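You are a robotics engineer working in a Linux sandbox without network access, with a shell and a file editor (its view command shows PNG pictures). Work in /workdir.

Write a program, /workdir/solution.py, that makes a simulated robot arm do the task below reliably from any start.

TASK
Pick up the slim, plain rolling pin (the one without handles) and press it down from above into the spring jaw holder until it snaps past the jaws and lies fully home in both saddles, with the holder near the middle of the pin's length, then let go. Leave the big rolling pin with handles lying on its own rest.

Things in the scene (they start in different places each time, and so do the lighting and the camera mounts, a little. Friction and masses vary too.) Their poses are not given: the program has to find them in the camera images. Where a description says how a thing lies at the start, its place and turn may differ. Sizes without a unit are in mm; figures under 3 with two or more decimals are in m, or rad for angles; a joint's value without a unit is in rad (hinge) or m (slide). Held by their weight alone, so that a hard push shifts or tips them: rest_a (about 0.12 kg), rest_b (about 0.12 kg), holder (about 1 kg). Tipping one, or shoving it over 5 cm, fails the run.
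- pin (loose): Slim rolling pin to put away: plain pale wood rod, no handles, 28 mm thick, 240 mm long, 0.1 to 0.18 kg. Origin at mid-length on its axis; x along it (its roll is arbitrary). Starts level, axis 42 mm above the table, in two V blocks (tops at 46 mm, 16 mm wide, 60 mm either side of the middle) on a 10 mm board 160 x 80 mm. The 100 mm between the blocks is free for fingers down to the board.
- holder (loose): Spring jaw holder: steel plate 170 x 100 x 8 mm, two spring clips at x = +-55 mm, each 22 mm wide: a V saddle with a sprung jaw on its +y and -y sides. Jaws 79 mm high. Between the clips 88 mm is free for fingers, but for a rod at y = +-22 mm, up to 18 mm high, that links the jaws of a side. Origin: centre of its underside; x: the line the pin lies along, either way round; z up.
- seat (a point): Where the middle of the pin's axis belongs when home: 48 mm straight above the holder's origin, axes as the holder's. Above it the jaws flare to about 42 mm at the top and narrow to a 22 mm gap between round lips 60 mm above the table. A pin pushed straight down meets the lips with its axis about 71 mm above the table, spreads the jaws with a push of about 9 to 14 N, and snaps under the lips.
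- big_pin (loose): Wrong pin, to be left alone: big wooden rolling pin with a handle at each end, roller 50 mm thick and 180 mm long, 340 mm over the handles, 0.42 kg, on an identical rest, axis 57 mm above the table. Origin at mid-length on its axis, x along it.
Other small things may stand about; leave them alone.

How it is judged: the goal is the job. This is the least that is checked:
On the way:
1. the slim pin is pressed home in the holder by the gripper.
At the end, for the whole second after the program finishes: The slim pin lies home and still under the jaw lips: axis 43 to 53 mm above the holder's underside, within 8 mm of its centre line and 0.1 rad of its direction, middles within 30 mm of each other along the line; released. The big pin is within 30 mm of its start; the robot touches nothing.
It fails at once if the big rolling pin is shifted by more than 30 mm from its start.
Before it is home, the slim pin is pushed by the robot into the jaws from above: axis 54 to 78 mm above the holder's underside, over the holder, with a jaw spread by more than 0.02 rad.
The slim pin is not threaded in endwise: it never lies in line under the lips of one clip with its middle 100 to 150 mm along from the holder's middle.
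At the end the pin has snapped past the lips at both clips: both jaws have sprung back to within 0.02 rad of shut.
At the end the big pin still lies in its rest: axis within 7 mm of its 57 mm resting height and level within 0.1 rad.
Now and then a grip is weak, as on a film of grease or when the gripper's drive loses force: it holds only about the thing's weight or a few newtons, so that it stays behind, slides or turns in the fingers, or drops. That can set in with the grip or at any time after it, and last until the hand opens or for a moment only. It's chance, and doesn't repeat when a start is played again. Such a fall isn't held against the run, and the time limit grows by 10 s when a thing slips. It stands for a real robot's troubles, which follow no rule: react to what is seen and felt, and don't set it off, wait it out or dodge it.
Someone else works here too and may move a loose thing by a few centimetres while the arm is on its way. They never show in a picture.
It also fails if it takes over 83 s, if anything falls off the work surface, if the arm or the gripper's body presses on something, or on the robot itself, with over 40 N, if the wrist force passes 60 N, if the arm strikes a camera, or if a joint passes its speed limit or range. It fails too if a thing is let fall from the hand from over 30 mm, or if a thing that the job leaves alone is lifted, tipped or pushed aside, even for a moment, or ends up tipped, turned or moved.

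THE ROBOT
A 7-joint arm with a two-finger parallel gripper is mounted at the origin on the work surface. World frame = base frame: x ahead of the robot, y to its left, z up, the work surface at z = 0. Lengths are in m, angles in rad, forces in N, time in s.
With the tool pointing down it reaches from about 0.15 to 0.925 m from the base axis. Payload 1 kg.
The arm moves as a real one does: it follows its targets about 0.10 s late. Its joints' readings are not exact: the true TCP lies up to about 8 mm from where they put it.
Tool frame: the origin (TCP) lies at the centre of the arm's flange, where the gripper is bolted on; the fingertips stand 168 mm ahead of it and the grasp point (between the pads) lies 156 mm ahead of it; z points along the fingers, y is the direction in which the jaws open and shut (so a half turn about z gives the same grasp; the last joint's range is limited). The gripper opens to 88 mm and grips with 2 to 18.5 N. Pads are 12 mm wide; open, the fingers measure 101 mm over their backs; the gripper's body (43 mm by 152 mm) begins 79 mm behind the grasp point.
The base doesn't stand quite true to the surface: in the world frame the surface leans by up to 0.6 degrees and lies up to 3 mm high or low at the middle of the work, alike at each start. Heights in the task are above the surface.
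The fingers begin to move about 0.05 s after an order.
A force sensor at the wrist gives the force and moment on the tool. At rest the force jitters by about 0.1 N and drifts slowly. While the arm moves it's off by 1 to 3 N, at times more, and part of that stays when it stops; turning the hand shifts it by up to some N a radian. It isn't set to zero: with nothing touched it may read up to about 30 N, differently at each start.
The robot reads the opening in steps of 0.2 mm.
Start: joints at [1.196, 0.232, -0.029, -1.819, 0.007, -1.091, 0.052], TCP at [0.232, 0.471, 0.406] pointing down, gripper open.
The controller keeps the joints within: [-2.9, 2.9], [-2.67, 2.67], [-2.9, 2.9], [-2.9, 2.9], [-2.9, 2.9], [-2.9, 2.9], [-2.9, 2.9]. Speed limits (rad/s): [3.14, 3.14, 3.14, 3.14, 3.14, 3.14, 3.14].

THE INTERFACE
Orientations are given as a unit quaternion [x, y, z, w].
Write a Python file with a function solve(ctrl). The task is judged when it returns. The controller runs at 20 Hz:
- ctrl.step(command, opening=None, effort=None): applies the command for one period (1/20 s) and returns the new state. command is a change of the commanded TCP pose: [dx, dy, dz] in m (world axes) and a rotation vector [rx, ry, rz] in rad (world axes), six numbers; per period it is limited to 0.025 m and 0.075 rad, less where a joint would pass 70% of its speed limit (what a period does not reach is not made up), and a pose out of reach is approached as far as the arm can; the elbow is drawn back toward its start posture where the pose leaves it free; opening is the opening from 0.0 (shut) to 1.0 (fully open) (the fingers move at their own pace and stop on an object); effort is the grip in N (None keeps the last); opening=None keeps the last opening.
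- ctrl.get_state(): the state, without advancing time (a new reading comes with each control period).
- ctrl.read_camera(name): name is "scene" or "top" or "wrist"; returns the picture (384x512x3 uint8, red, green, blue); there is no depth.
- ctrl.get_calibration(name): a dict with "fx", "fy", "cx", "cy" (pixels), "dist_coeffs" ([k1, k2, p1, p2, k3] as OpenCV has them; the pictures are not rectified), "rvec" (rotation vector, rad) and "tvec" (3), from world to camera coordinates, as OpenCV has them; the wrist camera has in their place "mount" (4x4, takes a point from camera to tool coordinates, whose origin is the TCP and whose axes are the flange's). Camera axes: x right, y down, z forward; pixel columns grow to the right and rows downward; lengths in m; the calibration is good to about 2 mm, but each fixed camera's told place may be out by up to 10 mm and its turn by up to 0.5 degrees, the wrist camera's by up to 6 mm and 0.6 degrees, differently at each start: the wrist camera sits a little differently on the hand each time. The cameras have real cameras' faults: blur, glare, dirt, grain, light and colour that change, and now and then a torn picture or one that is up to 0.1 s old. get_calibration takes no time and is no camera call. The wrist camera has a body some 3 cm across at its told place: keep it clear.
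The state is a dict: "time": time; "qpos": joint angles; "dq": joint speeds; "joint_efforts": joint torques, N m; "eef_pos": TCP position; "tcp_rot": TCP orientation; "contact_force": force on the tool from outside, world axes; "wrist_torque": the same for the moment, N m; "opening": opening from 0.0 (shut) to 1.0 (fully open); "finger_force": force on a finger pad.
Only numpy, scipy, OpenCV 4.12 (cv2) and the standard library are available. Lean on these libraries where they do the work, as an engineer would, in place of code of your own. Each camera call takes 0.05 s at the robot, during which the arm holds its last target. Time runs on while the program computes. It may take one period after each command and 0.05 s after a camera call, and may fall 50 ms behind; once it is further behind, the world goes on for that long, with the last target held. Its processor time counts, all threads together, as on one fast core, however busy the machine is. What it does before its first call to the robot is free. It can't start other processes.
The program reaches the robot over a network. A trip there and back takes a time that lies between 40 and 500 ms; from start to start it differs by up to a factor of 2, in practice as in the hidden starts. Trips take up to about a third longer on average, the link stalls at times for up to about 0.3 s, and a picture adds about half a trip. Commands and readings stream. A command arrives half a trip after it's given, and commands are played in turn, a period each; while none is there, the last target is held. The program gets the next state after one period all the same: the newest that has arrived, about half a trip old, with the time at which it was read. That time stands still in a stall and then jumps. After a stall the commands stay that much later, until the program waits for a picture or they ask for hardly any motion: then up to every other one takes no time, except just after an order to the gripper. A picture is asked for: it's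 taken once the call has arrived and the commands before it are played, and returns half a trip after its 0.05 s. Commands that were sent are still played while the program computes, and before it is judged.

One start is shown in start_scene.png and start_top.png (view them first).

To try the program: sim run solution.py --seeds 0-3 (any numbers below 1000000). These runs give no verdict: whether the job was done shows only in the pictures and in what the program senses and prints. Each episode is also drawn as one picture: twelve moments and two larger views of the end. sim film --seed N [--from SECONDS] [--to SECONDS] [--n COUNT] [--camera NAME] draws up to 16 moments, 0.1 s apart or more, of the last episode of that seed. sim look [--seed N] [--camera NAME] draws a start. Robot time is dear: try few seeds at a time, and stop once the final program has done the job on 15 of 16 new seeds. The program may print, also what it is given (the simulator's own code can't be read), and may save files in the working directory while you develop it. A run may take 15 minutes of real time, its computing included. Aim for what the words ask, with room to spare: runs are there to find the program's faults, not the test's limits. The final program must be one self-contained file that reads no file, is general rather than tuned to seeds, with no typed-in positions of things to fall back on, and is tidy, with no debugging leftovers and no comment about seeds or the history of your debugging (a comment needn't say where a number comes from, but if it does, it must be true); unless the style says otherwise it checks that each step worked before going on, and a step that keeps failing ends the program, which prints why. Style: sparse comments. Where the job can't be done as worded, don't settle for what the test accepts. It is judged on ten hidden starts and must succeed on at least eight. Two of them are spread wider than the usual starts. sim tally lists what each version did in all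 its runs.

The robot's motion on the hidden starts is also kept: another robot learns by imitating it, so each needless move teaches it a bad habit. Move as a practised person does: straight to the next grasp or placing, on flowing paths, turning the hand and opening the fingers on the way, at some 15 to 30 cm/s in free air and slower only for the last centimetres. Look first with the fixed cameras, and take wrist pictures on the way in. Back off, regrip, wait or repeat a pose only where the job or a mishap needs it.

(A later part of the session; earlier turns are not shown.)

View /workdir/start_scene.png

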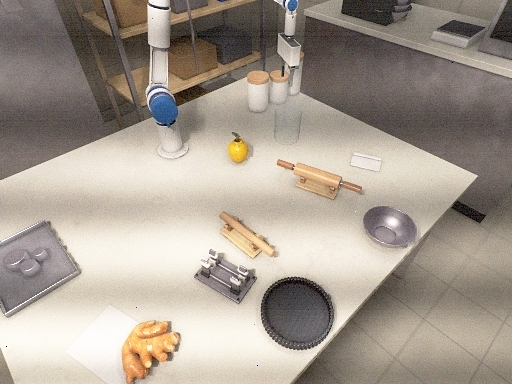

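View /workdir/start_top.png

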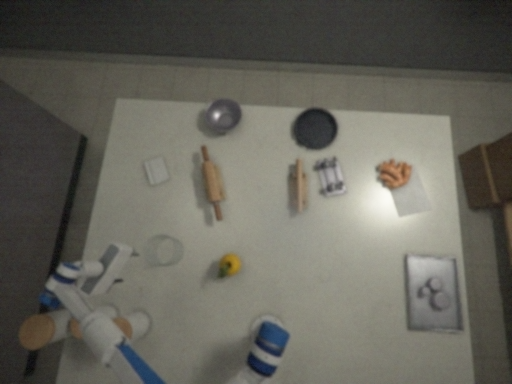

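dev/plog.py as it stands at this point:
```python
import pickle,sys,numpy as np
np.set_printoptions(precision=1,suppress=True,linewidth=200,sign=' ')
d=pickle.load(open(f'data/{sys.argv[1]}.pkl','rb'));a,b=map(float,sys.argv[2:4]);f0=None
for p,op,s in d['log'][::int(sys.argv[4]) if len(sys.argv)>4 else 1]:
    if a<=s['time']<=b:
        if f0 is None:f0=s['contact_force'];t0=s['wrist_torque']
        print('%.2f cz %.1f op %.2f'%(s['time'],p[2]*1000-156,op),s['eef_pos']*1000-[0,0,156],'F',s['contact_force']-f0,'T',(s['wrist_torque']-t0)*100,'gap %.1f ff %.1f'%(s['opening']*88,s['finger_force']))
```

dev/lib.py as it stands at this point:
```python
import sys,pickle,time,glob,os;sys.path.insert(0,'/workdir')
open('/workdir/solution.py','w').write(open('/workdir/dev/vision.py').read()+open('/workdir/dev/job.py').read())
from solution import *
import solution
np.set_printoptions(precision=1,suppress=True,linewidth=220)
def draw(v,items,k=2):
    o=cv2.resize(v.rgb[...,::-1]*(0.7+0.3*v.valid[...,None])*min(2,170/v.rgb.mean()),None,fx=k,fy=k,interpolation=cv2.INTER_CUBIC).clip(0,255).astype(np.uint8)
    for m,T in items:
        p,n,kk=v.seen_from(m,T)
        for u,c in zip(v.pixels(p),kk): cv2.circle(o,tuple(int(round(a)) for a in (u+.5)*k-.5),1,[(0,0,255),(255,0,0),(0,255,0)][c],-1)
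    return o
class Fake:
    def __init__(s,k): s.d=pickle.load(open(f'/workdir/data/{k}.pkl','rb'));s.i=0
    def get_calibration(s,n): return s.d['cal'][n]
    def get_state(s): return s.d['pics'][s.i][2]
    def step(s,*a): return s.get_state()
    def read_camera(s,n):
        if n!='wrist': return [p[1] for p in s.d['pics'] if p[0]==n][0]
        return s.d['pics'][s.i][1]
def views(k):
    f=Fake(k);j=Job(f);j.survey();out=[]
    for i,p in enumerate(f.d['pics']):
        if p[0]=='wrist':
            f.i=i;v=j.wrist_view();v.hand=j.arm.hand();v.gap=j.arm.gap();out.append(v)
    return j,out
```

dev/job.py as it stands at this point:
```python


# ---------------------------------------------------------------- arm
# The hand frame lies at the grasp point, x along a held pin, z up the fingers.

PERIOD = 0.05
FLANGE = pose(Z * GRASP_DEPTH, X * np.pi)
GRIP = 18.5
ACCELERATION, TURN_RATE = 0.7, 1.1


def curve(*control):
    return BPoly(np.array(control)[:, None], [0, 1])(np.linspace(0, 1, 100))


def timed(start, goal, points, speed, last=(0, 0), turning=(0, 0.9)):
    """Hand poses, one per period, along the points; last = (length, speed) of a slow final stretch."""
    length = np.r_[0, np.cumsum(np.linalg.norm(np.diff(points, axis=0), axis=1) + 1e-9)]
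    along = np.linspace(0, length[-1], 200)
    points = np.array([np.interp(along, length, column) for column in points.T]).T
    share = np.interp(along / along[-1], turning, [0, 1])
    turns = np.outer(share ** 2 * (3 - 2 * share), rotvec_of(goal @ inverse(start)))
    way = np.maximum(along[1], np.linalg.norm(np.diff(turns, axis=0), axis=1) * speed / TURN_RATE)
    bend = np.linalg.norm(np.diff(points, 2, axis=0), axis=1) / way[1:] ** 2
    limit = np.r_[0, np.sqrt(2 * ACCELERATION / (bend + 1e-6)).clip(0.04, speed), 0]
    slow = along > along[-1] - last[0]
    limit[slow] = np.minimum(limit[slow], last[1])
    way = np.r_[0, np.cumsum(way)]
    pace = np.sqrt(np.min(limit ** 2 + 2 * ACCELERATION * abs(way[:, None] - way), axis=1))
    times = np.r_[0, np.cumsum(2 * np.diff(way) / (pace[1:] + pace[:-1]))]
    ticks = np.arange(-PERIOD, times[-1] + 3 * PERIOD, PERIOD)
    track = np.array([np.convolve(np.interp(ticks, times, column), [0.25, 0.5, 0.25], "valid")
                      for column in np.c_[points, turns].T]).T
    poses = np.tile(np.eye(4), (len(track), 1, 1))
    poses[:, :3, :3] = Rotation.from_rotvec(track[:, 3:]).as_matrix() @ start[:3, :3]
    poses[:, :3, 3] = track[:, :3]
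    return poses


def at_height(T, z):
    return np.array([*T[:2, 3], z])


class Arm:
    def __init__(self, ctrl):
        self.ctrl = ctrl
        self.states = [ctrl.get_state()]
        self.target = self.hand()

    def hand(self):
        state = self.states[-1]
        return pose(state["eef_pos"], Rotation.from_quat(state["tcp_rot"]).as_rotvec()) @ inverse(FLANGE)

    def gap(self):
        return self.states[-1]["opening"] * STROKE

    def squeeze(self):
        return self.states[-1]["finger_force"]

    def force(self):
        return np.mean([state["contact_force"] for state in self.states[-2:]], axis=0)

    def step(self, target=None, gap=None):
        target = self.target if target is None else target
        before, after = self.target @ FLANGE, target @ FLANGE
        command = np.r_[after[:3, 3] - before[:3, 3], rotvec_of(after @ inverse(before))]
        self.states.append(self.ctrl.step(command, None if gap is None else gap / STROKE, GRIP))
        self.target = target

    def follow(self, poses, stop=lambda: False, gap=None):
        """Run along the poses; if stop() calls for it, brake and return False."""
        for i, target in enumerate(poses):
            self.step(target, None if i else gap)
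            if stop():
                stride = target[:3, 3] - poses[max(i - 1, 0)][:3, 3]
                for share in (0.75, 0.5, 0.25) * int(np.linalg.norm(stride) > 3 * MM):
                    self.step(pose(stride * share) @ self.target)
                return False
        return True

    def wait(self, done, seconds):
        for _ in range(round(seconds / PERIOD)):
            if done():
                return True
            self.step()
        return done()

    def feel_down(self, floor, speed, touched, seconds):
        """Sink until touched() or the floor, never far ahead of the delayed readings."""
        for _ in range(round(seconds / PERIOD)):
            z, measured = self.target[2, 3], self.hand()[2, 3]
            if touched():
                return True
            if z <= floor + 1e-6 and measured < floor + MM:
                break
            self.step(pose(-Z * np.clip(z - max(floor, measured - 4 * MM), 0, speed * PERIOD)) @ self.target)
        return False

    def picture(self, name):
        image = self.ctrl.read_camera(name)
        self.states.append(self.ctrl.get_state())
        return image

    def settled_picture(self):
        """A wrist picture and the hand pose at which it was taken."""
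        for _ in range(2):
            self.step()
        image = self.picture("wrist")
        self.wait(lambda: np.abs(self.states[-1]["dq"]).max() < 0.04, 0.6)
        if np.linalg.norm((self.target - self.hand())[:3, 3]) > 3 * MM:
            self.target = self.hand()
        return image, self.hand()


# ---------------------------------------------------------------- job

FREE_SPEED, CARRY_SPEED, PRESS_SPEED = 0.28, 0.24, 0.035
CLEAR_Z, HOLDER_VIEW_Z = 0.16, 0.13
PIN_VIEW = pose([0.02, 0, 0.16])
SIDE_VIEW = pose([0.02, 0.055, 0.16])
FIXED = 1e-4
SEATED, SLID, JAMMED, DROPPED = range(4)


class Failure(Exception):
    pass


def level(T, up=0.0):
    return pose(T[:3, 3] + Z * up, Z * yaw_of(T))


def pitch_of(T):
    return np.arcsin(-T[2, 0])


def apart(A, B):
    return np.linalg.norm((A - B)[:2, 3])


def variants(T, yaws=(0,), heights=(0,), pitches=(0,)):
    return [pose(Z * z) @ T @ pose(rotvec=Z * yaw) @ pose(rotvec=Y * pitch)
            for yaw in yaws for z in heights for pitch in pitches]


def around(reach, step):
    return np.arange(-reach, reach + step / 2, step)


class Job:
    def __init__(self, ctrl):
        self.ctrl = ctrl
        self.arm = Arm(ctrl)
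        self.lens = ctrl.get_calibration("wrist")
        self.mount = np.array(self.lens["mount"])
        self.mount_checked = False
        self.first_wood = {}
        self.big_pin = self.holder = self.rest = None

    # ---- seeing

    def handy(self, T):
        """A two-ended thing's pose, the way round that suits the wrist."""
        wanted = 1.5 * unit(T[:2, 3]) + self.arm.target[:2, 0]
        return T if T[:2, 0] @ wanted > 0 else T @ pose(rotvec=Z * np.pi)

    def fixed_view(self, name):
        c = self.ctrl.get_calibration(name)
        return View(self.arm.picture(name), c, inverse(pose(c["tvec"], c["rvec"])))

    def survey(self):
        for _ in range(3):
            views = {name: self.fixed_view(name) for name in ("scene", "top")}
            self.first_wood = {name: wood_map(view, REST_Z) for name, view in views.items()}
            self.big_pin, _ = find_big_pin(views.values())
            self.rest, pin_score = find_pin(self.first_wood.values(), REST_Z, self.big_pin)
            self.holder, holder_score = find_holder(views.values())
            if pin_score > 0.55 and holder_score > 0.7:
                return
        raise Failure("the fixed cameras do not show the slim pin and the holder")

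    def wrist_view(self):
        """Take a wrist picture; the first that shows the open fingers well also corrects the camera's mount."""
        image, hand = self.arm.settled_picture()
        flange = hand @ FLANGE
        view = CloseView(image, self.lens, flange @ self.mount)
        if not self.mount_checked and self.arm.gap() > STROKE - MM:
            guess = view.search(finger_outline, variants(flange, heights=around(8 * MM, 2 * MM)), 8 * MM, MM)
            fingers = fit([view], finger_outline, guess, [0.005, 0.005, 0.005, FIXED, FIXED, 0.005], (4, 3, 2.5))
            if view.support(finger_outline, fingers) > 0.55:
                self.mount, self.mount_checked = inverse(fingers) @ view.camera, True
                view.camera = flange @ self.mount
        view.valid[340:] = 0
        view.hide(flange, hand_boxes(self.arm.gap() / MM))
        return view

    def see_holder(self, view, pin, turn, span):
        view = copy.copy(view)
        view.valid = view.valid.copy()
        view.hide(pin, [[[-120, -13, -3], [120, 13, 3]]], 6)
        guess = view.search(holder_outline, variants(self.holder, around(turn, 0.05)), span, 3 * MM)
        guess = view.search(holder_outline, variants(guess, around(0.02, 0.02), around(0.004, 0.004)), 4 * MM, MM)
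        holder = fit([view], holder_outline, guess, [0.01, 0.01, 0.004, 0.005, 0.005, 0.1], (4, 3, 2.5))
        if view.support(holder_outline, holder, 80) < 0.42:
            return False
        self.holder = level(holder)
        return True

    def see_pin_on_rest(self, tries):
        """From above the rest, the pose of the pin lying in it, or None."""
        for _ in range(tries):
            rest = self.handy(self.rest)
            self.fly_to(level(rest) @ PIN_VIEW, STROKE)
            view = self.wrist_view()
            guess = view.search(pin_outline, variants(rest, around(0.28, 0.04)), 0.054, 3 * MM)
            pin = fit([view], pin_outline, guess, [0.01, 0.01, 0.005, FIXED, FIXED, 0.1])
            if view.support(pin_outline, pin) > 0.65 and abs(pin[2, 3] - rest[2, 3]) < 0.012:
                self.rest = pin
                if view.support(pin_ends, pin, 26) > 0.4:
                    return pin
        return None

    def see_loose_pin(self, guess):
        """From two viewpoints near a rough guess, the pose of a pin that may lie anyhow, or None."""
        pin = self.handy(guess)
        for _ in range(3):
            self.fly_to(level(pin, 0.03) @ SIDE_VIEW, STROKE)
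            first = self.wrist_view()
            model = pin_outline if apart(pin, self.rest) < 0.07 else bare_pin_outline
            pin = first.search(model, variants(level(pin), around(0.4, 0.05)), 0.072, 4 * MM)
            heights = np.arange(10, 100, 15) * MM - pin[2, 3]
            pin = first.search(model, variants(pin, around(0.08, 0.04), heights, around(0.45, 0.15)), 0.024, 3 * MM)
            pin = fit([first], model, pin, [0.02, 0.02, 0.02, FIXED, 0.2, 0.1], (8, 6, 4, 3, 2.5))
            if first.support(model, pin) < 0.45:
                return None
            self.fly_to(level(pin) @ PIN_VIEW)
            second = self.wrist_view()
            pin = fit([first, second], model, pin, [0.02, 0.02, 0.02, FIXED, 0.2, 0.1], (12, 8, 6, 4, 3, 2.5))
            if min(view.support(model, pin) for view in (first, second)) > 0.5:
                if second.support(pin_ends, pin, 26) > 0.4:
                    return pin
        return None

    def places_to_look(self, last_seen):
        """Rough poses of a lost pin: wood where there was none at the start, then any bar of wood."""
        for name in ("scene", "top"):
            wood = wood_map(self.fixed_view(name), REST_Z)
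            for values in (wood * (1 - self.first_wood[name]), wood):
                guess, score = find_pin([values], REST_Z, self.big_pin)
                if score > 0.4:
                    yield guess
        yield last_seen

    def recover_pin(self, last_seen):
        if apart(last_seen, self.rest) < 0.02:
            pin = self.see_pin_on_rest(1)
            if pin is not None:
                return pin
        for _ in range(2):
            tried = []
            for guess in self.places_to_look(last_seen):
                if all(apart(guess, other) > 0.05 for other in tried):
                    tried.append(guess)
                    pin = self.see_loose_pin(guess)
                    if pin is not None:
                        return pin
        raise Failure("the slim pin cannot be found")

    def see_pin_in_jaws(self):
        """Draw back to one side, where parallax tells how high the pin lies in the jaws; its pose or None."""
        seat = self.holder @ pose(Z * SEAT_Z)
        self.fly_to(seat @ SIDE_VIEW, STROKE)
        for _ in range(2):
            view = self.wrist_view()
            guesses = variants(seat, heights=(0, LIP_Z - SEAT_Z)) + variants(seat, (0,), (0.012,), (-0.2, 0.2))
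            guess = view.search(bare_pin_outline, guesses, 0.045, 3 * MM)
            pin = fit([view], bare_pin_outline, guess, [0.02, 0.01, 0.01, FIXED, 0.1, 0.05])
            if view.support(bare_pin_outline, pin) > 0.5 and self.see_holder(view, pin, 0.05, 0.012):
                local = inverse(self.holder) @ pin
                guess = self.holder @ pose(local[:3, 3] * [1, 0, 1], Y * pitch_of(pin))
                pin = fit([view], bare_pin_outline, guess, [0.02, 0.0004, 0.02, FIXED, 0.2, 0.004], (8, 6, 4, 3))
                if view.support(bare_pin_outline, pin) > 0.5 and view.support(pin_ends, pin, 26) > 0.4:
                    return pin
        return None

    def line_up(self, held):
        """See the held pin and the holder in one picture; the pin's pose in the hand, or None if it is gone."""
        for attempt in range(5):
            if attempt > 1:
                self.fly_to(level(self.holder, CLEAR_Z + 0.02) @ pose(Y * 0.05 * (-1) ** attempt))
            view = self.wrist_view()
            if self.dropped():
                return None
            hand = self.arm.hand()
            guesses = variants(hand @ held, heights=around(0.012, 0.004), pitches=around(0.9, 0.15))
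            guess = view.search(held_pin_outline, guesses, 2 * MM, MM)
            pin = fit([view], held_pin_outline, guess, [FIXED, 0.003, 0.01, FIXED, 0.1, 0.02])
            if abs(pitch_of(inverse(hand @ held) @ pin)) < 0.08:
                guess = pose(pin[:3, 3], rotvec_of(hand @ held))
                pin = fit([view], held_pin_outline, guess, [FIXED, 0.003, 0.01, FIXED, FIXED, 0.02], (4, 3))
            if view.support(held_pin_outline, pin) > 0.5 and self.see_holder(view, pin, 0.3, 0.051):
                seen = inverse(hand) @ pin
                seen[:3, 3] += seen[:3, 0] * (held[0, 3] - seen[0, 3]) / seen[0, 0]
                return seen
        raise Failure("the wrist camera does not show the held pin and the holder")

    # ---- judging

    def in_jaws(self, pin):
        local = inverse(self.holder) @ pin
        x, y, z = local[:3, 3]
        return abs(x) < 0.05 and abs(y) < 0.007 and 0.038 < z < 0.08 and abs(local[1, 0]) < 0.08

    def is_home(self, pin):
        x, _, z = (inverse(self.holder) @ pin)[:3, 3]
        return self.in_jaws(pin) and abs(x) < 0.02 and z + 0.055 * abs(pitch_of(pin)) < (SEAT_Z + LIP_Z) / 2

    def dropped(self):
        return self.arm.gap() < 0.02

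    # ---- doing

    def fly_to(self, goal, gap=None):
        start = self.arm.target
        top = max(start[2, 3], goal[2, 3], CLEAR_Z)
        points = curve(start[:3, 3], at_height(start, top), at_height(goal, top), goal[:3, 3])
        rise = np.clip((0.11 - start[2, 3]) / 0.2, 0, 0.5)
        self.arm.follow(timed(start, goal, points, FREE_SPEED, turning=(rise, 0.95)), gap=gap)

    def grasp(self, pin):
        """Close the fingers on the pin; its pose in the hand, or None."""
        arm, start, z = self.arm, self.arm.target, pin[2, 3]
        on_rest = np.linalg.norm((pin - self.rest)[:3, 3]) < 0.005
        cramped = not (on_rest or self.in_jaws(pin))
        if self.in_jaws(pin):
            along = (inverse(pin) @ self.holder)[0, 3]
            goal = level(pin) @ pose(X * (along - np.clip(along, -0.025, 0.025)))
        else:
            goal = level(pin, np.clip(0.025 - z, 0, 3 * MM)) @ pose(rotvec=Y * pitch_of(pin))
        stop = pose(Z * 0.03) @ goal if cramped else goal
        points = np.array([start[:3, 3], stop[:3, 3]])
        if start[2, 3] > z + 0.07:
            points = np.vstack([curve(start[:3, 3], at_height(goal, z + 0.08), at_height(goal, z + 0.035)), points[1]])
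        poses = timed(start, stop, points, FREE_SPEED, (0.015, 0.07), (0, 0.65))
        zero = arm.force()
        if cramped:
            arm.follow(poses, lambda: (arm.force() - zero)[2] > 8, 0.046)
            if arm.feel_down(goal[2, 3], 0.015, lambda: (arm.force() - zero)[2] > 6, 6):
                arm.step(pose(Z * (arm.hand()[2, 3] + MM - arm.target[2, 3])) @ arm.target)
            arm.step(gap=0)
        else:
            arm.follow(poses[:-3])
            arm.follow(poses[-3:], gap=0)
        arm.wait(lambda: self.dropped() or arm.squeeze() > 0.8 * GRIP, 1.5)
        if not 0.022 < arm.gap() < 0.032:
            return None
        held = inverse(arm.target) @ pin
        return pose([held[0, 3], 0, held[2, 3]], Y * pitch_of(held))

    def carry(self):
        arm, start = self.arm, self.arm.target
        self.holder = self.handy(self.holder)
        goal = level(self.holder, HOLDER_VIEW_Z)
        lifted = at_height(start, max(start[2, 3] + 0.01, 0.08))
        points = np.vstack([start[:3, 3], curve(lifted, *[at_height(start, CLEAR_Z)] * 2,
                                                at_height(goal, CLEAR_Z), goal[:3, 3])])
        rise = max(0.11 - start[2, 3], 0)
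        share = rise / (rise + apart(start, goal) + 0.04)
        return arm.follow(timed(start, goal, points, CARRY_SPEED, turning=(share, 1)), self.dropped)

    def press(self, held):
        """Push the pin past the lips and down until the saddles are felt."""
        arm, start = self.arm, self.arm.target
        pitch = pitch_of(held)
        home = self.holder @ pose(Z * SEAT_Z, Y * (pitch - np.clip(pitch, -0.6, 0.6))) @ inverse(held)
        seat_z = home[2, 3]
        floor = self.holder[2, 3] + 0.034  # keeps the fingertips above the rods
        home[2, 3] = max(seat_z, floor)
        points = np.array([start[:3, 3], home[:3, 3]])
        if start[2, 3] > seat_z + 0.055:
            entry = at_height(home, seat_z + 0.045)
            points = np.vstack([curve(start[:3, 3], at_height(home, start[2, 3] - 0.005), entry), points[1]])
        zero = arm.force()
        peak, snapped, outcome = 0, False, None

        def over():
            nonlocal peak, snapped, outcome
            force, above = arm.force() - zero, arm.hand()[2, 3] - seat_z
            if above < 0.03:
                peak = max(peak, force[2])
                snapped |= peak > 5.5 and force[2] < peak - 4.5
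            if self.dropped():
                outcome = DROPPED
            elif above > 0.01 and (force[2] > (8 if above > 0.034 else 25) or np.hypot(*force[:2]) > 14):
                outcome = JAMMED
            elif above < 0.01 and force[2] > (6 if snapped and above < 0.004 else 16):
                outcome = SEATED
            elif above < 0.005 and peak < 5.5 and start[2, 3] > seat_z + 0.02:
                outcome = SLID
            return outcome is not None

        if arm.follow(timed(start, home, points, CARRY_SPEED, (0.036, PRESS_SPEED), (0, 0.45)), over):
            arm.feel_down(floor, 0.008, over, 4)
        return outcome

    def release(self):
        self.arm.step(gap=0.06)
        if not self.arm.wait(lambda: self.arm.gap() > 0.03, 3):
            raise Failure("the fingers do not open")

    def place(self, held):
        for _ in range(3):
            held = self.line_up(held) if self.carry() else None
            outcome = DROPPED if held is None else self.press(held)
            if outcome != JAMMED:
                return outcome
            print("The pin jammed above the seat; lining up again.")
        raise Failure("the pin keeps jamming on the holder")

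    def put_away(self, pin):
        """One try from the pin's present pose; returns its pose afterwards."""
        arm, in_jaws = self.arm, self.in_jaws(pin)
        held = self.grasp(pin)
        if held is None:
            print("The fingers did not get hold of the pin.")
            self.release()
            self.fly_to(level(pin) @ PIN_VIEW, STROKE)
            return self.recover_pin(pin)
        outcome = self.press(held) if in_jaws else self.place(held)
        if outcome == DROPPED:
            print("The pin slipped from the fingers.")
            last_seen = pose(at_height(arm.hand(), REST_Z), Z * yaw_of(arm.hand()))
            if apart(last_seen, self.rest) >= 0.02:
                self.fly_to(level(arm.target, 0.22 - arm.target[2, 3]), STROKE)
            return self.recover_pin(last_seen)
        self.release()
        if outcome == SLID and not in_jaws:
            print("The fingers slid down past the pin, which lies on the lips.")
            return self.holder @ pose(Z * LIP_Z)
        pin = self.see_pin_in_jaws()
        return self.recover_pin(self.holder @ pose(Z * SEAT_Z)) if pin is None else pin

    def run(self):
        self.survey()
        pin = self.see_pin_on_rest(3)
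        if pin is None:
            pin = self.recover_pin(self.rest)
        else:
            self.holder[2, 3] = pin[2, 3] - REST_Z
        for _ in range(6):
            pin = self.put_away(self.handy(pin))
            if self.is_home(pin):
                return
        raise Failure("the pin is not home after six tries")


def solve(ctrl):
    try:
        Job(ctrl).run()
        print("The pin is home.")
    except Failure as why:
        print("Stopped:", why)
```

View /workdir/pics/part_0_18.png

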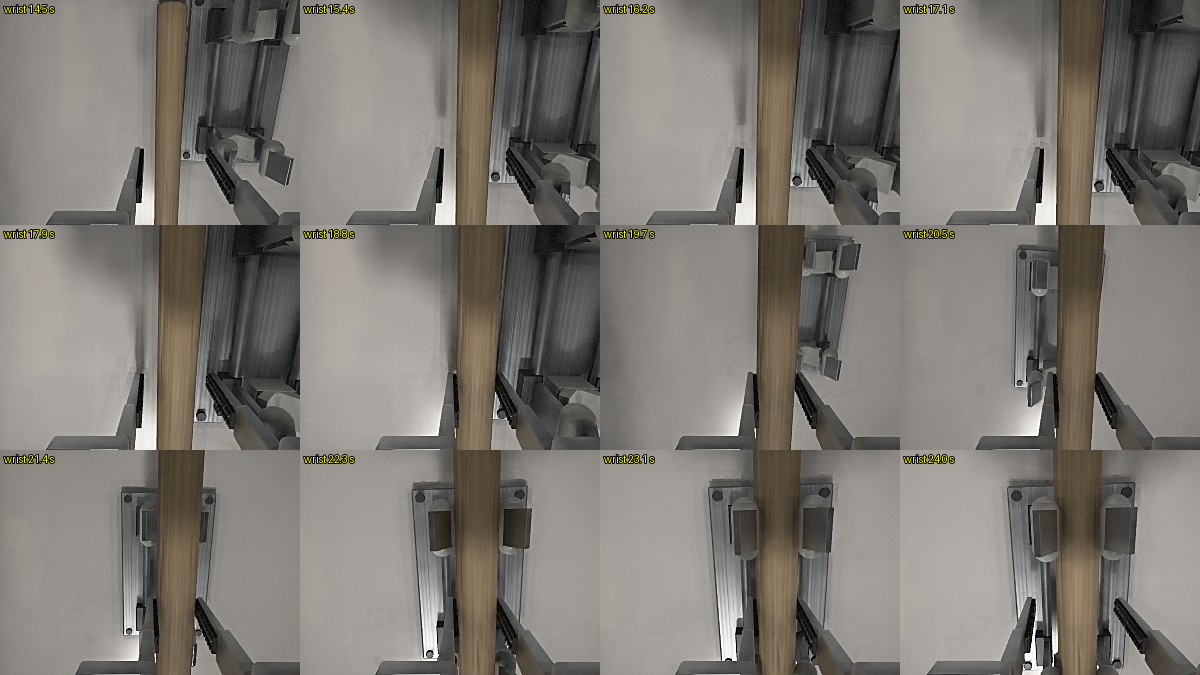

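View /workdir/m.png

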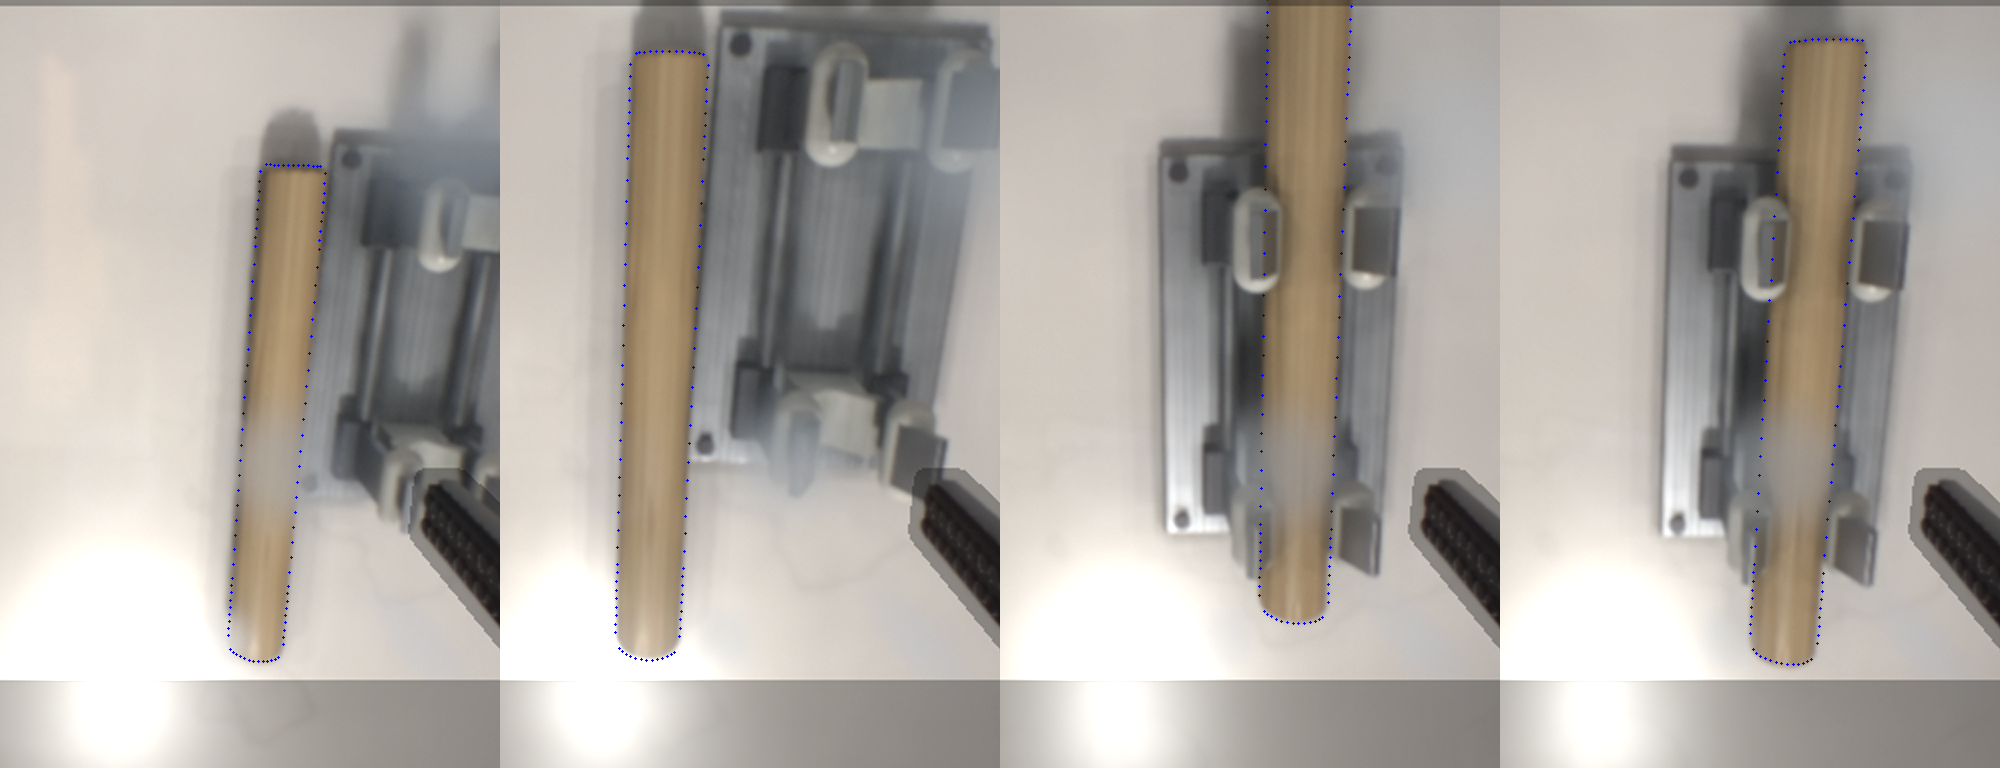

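```bash
cd /workdir; sim film --seed 18 --from 19 --to 25.5 --n 16 --camera scene; python3 dev/plog.py d18 21.7 24 1 | cut -c1-120
```

View /workdir/pics/part_1_18.png

```text
picture: /workdir/pics/part_1_18.png
21.73 cz 72.0 op 0.00 [ 458.3 -296.7   85.4] F [ 0.  0.  0.] T [ 0.  0.  0.] gap 27.3 ff 18.5
21.77 cz 70.3 op 0.00 [ 458.3 -296.7   84. ] F [ 0.3 -0.1 -0.3] T [-2.9  1.4 -1.8] gap 27.3 ff 18.5
21.82 cz 68.5 op 0.00 [ 458.2 -297.    82.4] F [ 0.1 -0.1  1.3] T [-14.3   0.6  -4.3] gap 27.3 ff 18.5
21.88 cz 66.8 op 0.00 [ 458.  -297.6   81.1] F [-0.1  0.2  6.7] T [ 2.7 -2.4 -7. ] gap 27.3 ff 18.5
21.93 cz 65.0 op 0.00 [ 458.2 -297.9   80.2] F [-1.3  1.1  7.6] T [11.8 26.  -8. ] gap 27.3 ff 18.5
21.98 cz 63.3 op 0.00 [ 458.5 -297.9   78.7] F [-1.2  1.1  7.5] T [ 8.5 17.1 -8.3] gap 27.3 ff 18.5
22.01 cz 61.5 op 0.00 [ 458.6 -297.9   78. ] F [-0.7  0.6  7.5] T [10.  12.8 -9.1] gap 27.3 ff 18.5
22.08 cz 59.8 op 0.00 [ 458.8 -297.9   75.4] F [-0.3  0.8  3.1] T [-13.2   5.8 -10.7] gap 27.3 ff 18.5
22.12 cz 58.0 op 0.00 [ 457.1 -297.4   72.7] F [-2.   1.   1.6] T [  8.3 -18.9  -3.1] gap 27.3 ff 18.5
22.18 cz 56.4 op 0.00 [ 457.5 -297.5   70.8] F [-0.9 -0.1  6.9] T [  0.9  18.1   1.8] gap 27.3 ff 18.4
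22.23 cz 55.2 op 0.00 [ 457.9 -297.5   69. ] F [-1.2  0.3  5.5] T [ 1.8 23.1 -2.9] gap 27.3 ff 18.4
22.28 cz 54.7 op 0.00 [ 458.1 -297.6   67.1] F [-0.3  0.2  4.4] T [-0.6 13.5 -5.5] gap 27.3 ff 18.4
22.33 cz 54.6 op 0.00 [ 458.2 -297.5   65.1] F [-0.1 -0.2  3.4] T [-7.7  5.3 -4. ] gap 27.3 ff 18.4
22.37 cz 54.6 op 0.00 [ 458.2 -297.4   63.7] F [-0.2  0.5  2.4] T [-10.9  -3.1  -4.2] gap 27.3 ff 18.4
22.43 cz 54.6 op 0.00 [ 458.2 -297.3   61.1] F [ 0.4  0.1  2.5] T [-18.2 -19.7  -5.2] gap 27.3 ff 18.3
22.48 cz 54.6 op 0.00 [ 458.2 -297.3   59.3] F [ 1.  -0.6  2.4] T [-19.  -18.4  -4.7] gap 27.3 ff 18.3
22.53 cz 54.6 op 0.00 [ 457.9 -297.2   57.2] F [ 0.2 -0.3  0.5] T [-19.4  -6.9  -5.3] gap 27.3 ff 18.3
22.57 cz 54.2 op 0.00 [ 457.6 -297.1   55.9] F [ 0.6 -0.8 -1.8] T [-19.3  -2.7  -0.2] gap 27.3 ff 18.4
22.62 cz 53.8 op 0.00 [ 457.1 -296.9   54.3] F [ 0.5 -1.1 -2.3] T [-22.4  -3.   -0.4] gap 27.3 ff 18.4
22.67 cz 53.4 op 0.00 [ 456.8 -296.7   53.6] F [ 0.  -0.7 -2.3] T [-16.2  -0.    0.2] gap 27.3 ff 18.4
22.72 cz 53.0 op 0.00 [ 456.8 -296.7   53.5] F [-0.1 -0.6 -1.6] T [-14.    6.8  -1. ] gap 27.3 ff 18.4
22.77 cz 52.6 op 0.00 [ 456.8 -296.7   53.5] F [-0.4 -0.5 -1.7] T [-10.9   7.6  -0.6] gap 27.3 ff 18.4
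22.82 cz 52.2 op 0.00 [ 456.8 -296.7   53.5] F [-0.4 -0.2 -1.5] T [-10.5   8.7   0.4] gap 27.3 ff 18.4
22.88 cz 51.8 op 0.00 [ 456.8 -296.7   53.5] F [-0.8 -0.2 -1.3] T [-6.1 13.5 -0.2] gap 27.3 ff 18.4
22.93 cz 51.4 op 0.00 [ 456.9 -296.7   53.4] F [-1.   0.3 -1.7] T [-2.3 17.6 -1. ] gap 27.3 ff 18.4
22.98 cz 51.0 op 0.00 [ 457.1 -296.8   53.4] F [-0.9  0.1 -1.4] T [-1.7 15.3 -0.3] gap 27.3 ff 18.4
23.03 cz 50.6 op 0.00 [ 457.3 -296.8   53.4] F [-0.6  0.1 -1.1] T [-0.3 15.2 -0.4] gap 27.3 ff 18.4
23.08 cz 50.2 op 0.00 [ 457.5 -296.8   53.4] F [-0.4  0.8 -1.1] T [ 0.9 12.8 -1.6] gap 27.3 ff 18.4
23.12 cz 49.8 op 0.00 [ 457.6 -296.8   53.4] F [-0.4  0.6 -1.3] T [ 4.1 10.6 -2.2] gap 27.3 ff 18.4
23.18 cz 49.4 op 0.00 [ 457.8 -296.8   53.3] F [-0.4  0.4 -0.2] T [ 0.6  3.3 -0.2] gap 27.3 ff 18.4
23.23 cz 49.3 op 0.00 [ 457.9 -296.9   53. ] F [-0.4  0.4 -0.3] T [-1.8  2.9 -0.9] gap 27.3 ff 18.4
23.28 cz 49.0 op 0.00 [ 458.  -297.    52.6] F [-0.3  0.4  0.1] T [ 2.8  4.4 -1.4] gap 27.3 ff 18.4
23.32 cz 48.6 op 0.00 [ 458.1 -296.9   52.4] F [-0.8  1.6  4.3] T [20.8 18.  -0.9] gap 27.3 ff 18.4
23.37 cz 48.4 op 0.00 [ 458.1 -296.9   52.4] F [-1.6  2.1  6.7] T [33.5 24.6 -0.7] gap 27.3 ff 18.4
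23.43 cz 48.4 op 0.00 [ 458.2 -296.9   52.3] F [-2.5  2.7  9.2] T [46.6 39.7 -0.4] gap 27.3 ff 18.4
23.48 cz 48.4 op 0.68 [ 458.3 -297.1   52.3] F [-2.4  2.8 11.3] T [ 44.3  37.2   0.2] gap 27.3 ff 18.4
23.52 cz 48.4 op 0.68 [ 458.3 -297.2   52.3] F [-2.7  3.1 12.5] T [ 49.1  40.6   0.4] gap 27.3 ff 18.4
23.57 cz 48.4 op 0.68 [ 458.3 -297.2   52.3] F [-2.5  3.1 12.9] T [ 48.6  43.3   0.8] gap 27.3 ff 18.4
23.63 cz 48.4 op 0.68 [ 458.4 -297.3   52.3] F [-2.7  3.3 14.2] T [ 51.2  45.5   1.8] gap 27.3 ff 18.4
23.67 cz 48.4 op 0.68 [ 458.4 -297.4   52.2] F [-3.   3.7 15. ] T [ 52.4  47.6   0.3] gap 27.3 ff 18.4
23.73 cz 48.4 op 0.68 [ 458.5 -297.5   52.3] F [-3.   3.2 15.4] T [ 52.   49.8   0.3] gap 27.3 ff 18.4
23.78 cz 48.4 op 0.68 [ 458.6 -297.6   52. ] F [ 0.1  0.   2.5] T [ 2.1 -1.9  1.3] gap 28.0 ff 0.1
23.82 cz 48.4 op 0.68 [ 458.9 -297.7   51.2] F [ 0.  -0.1  2.3] T [-1.5 -0.5  0.3] gap 32.5 ff 0.0
23.88 cz 48.6 op 1.00 [ 458.7 -297.7   50.2] F [ 0.1  0.3  1.6] T [-0.2  0.5 -0.9] gap 40.3 ff 0.0
23.93 cz 49.7 op 1.00 [ 458.4 -297.6   49.4] F [-0.  -0.2  1.1] T [-2.7  0.1  0. ] gap 50.7 ff 0.0
23.97 cz 52.3 op 1.00 [ 458.3 -297.6   49.2] F [ 0.1  0.1  1.2] T [-1.5 -0.5 -0.1] gap 55.3 ff 0.0
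```

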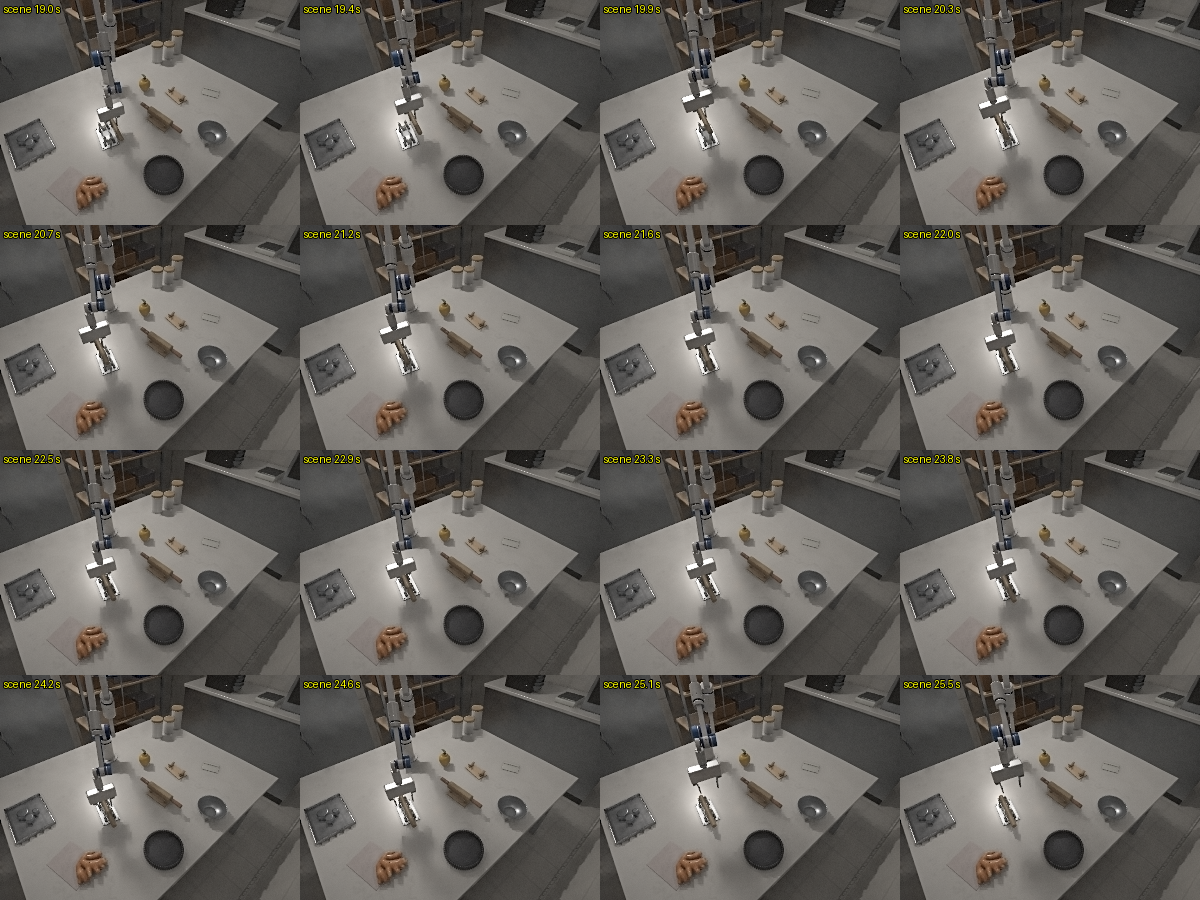

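```bash
cd /workdir; python3 - <<'E'
s=open('dev/job.py').read()
def rep(x,y):
    global s
    assert x in s,x; s=s.replace(x,y)
a=s.index("    def grasp(self");b=s.index("    def carry(self")
s=s[:a]+'''    def reach(self, goal, pin):
        """Poses from here to the goal, coming straight down over the last stretch."""
        start, z = self.arm.target, max(goal[2, 3], pin[2, 3] + 0.035)
        points = np.array([start[:3, 3], goal[:3, 3]])
        if start[2, 3] > z + 0.045:
            points = np.vstack([curve(start[:3, 3], at_height(goal, z + 0.045), at_height(goal, z)), points[1]])
        return timed(start, goal, points, FREE_SPEED, (0.015, 0.07), (0, 0.65))

    def finger_room(self, hand):
        """Distance in mm from the half-open fingers to the nearest tall part of the known things."""
        tips = apply(hand, np.outer([-24, 24], Y) * MM)
        gaps = []
        for thing, (x, half_x, half_y) in ((self.holder, (55, 19, 33)), (self.rest, (60, 8, 36)),
                                           (self.big_pin, (60, 8, 36)), (self.big_pin, (0, 90, 25))):
            local = abs(apply(inverse(thing), tips)) / MM
            gaps.append(np.maximum(abs(local[:, 0] - x) - half_x, local[:, 1] - half_y))
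        return np.min(gaps)

    def straddle_loose_pin(self, pin):
        """Feel the fingers down on either side of a fallen pin, which may lie against something."""
        arm = self.arm
        middle = level(pin, np.clip(0.025 - pin[2, 3], 0, 3 * MM)) @ pose(rotvec=Y * pitch_of(pin))
        places = sorted(around(20, 5), key=lambda x: 0.3 * abs(x) - min(self.finger_room(middle @ pose(X * x * MM)), 18))
        while places:
            goal = middle @ pose(X * places[0] * MM)
            places = [x for x in places if abs(x - places[0]) > 15]
            above, zero = pose(Z * 0.05) @ goal, arm.force()

            def touched():
                return (arm.force() - zero)[2] > 6

            arm.follow(self.reach(above, pin), touched, 0.042)
            if arm.feel_down(goal[2, 3], 0.02, touched, 9):
                arm.step(pose(Z * (arm.hand()[2, 3] - arm.target[2, 3])) @ arm.target)
            if arm.target[2, 3] < goal[2, 3] + 0.011:
                return True
            arm.follow(self.reach(level(arm.target, 0.03), pin))
        return False

    def grasp(self, pin):
        """Close the fingers on the pin; its pose in the hand, or None."""
        arm = self.arm
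        if self.in_jaws(pin) or np.linalg.norm((pin - self.rest)[:3, 3]) < 0.005:
            along = (inverse(pin) @ self.holder)[0, 3] if self.in_jaws(pin) else 0
            poses = self.reach(level(pin) @ pose(X * (along - np.clip(along, -0.022, 0.022))), pin)
            arm.follow(poses[:-3])
            arm.follow(poses[-3:], gap=0)
        elif self.straddle_loose_pin(pin):
            arm.step(gap=0)
        else:
            return None
        arm.wait(lambda: self.dropped() or arm.squeeze() > 0.8 * GRIP and arm.gap() < 0.032, 1.5)
        if not 0.022 < arm.gap() < 0.032:
            return None
        held = inverse(arm.target) @ pin
        return pose([held[0, 3], 0, held[2, 3]], Y * pitch_of(held))

'''+s[b:]
rep("measured - 4 * MM","measured - 5 * MM")
rep('''        peak, snapped, outcome = 0, False, None
''','''        above_lips = start[2, 3] > seat_z + 0.018
        peak, snapped, outcome = 0, not above_lips, None
''')
rep("peak < 5.5 and start[2, 3] > seat_z + 0.02","peak < 5.5 and above_lips")
rep("above < 0.004 else 16","above < 0.004 else 15")
rep('''                if second.support(pin_ends, pin, 26) > 0.4:
                    return pin
''','''                if second.support(pin_ends, pin, 26) > 0.4:
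                    if apart(pin, self.holder) < 0.12:
                        self.see_holder(second, pin, 0.3, 0.06)
                    return pin
''')
rep("self.see_holder(view, pin, 0.3, 0.051)","self.see_holder(view, pin, 0.3, 0.09 if attempt else 0.057)")
rep("holder, 80) < 0.42","holder, 80) < 0.5")
rep('''        for _ in range(3):
            views = {''','''        for strictness in (1, 0.9, 0.75):
            views = {''')
rep("pin_score > 0.55 and holder_score > 0.7","pin_score > 0.6 * strictness and holder_score > 0.8 * strictness")
rep('''            self.fly_to(level(pin) @ PIN_VIEW, STROKE)
            return self.recover_pin(pin)
''','''            self.fly_to(level(pin) @ PIN_VIEW)
            return self.recover_pin(pin)
''')
open('dev/job.py','w').write(s)
E
cat > dev/t5.py <<'E'
from lib import *
rng=np.random.default_rng(0)
A=pose([.5,0,.2]);print(len(timed(A,A,curve(*[A[:3,3]]*4),.28)),len(timed(A,A@pose(rotvec=Z),curve(*[A[:3,3]]*4),.28)))
S=CloseView.support;last=[0]
def sup(s,*a): last[0]=S(s,*a);return last[0]
CloseView.support=sup
for k in ['r%d'%i for i in range(2,16)]+['w16','d17','d18','d19','d20']:
    j,V=views(k);j.holder[2,3]=-.004
    v=[v for v in V if .02<v.gap<.03][0]
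    pin=fit([v],held_pin_outline,v.search(held_pin_outline,variants(v.hand,heights=around(.012,.004)),.002,.001),[FIXED,.003,.01,FIXED,FIXED,.02])
    t=time.process_time();j.see_holder(v,pin,.3,.057);t=time.process_time()-t;H=j.holder.copy();q=last[0];E=[];W=[]
    for i in range(8):
        j.holder=pose([*rng.uniform(-.05,.05,2),rng.uniform(-.004,.004)])@H@pose(rotvec=Z*rng.uniform(-.25,.25));ok=j.see_holder(v,pin,.3,.057)
        e=inverse(H)@j.holder;E.append([ok,*abs(e[:3,3]*1e3),abs(yaw_of(e))*55])
    for i in range(6):
        a=rng.uniform(0,6.3);d=np.array([np.cos(a),np.sin(a),0]);d=d/abs(d).max()*rng.uniform(.064,.1)
        j.holder=pose(d)@H;j.see_holder(v,pin,.3,.057);W.append(last[0] if apart(j.holder,H)>.004 else 0)
    E=np.array(E);print(k,'q %.2f t %.2f ok %d'%(q,t,E[:,0].sum()),'maxerr',E[:,1:].max(0),'wrong q %.2f'%max(W))
E
python3 dev/t5.py
```

```text
3 29
r2 q 0.72 t 0.52 ok 8 maxerr [0.5 1.8 5.3 0.2] wrong q 0.42
r3 q 0.60 t 0.54 ok 8 maxerr [0.1 0.2 1.1 0.1] wrong q 0.36
r4 q 0.75 t 0.54 ok 8 maxerr [3.6 0.4 4.  0.2] wrong q 0.40
r5 q 0.81 t 0.56 ok 8 maxerr [0.  0.2 0.9 0. ] wrong q 0.36
r6 q 0.71 t 0.51 ok 8 maxerr [0.1 0.2 1.4 0.1] wrong q 0.35
r7 q 0.76 t 0.51 ok 8 maxerr [0.  0.  0.3 0. ] wrong q 0.49
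r8 q 0.66 t 0.52 ok 8 maxerr [0.1 0.3 2.7 0. ] wrong q 0.32
r9 q 0.59 t 0.51 ok 8 maxerr [0.  0.1 0.4 0. ] wrong q 0.47
r10 q 0.87 t 0.53 ok 8 maxerr [0.  0.  0.3 0. ] wrong q 0.29
r11 q 0.66 t 0.51 ok 8 maxerr [0.1 0.1 0.7 0. ] wrong q 0.31
r12 q 0.87 t 0.51 ok 8 maxerr [0.  0.  0.6 0. ] wrong q 0.52
r13 q 0.78 t 0.49 ok 8 maxerr [0.1 0.1 1.  0.1] wrong q 0.36
r14 q 0.81 t 0.52 ok 8 maxerr [0.  0.  0.3 0. ] wrong q 0.52
r15 q 0.71 t 0.54 ok 8 maxerr [0.1 0.  2.  0.2] wrong q 0.43
w16 q 0.69 t 0.53 ok 8 maxerr [0.  0.1 0.9 0. ] wrong q 0.35
d17 q 0.81 t 0.51 ok 8 maxerr [0.  0.  0.5 0. ] wrong q 0.42
d18 q 0.74 t 0.54 ok 8 maxerr [0.1 0.1 0.3 0. ] wrong q 0.38
d19 q 0.87 t 0.56 ok 8 maxerr [0.  0.2 1.  0. ] wrong q 0.42
d20 q 0.79 t 0.54 ok 8 maxerr [0.1 0.1 0.5 0. ] wrong q 0.36
```

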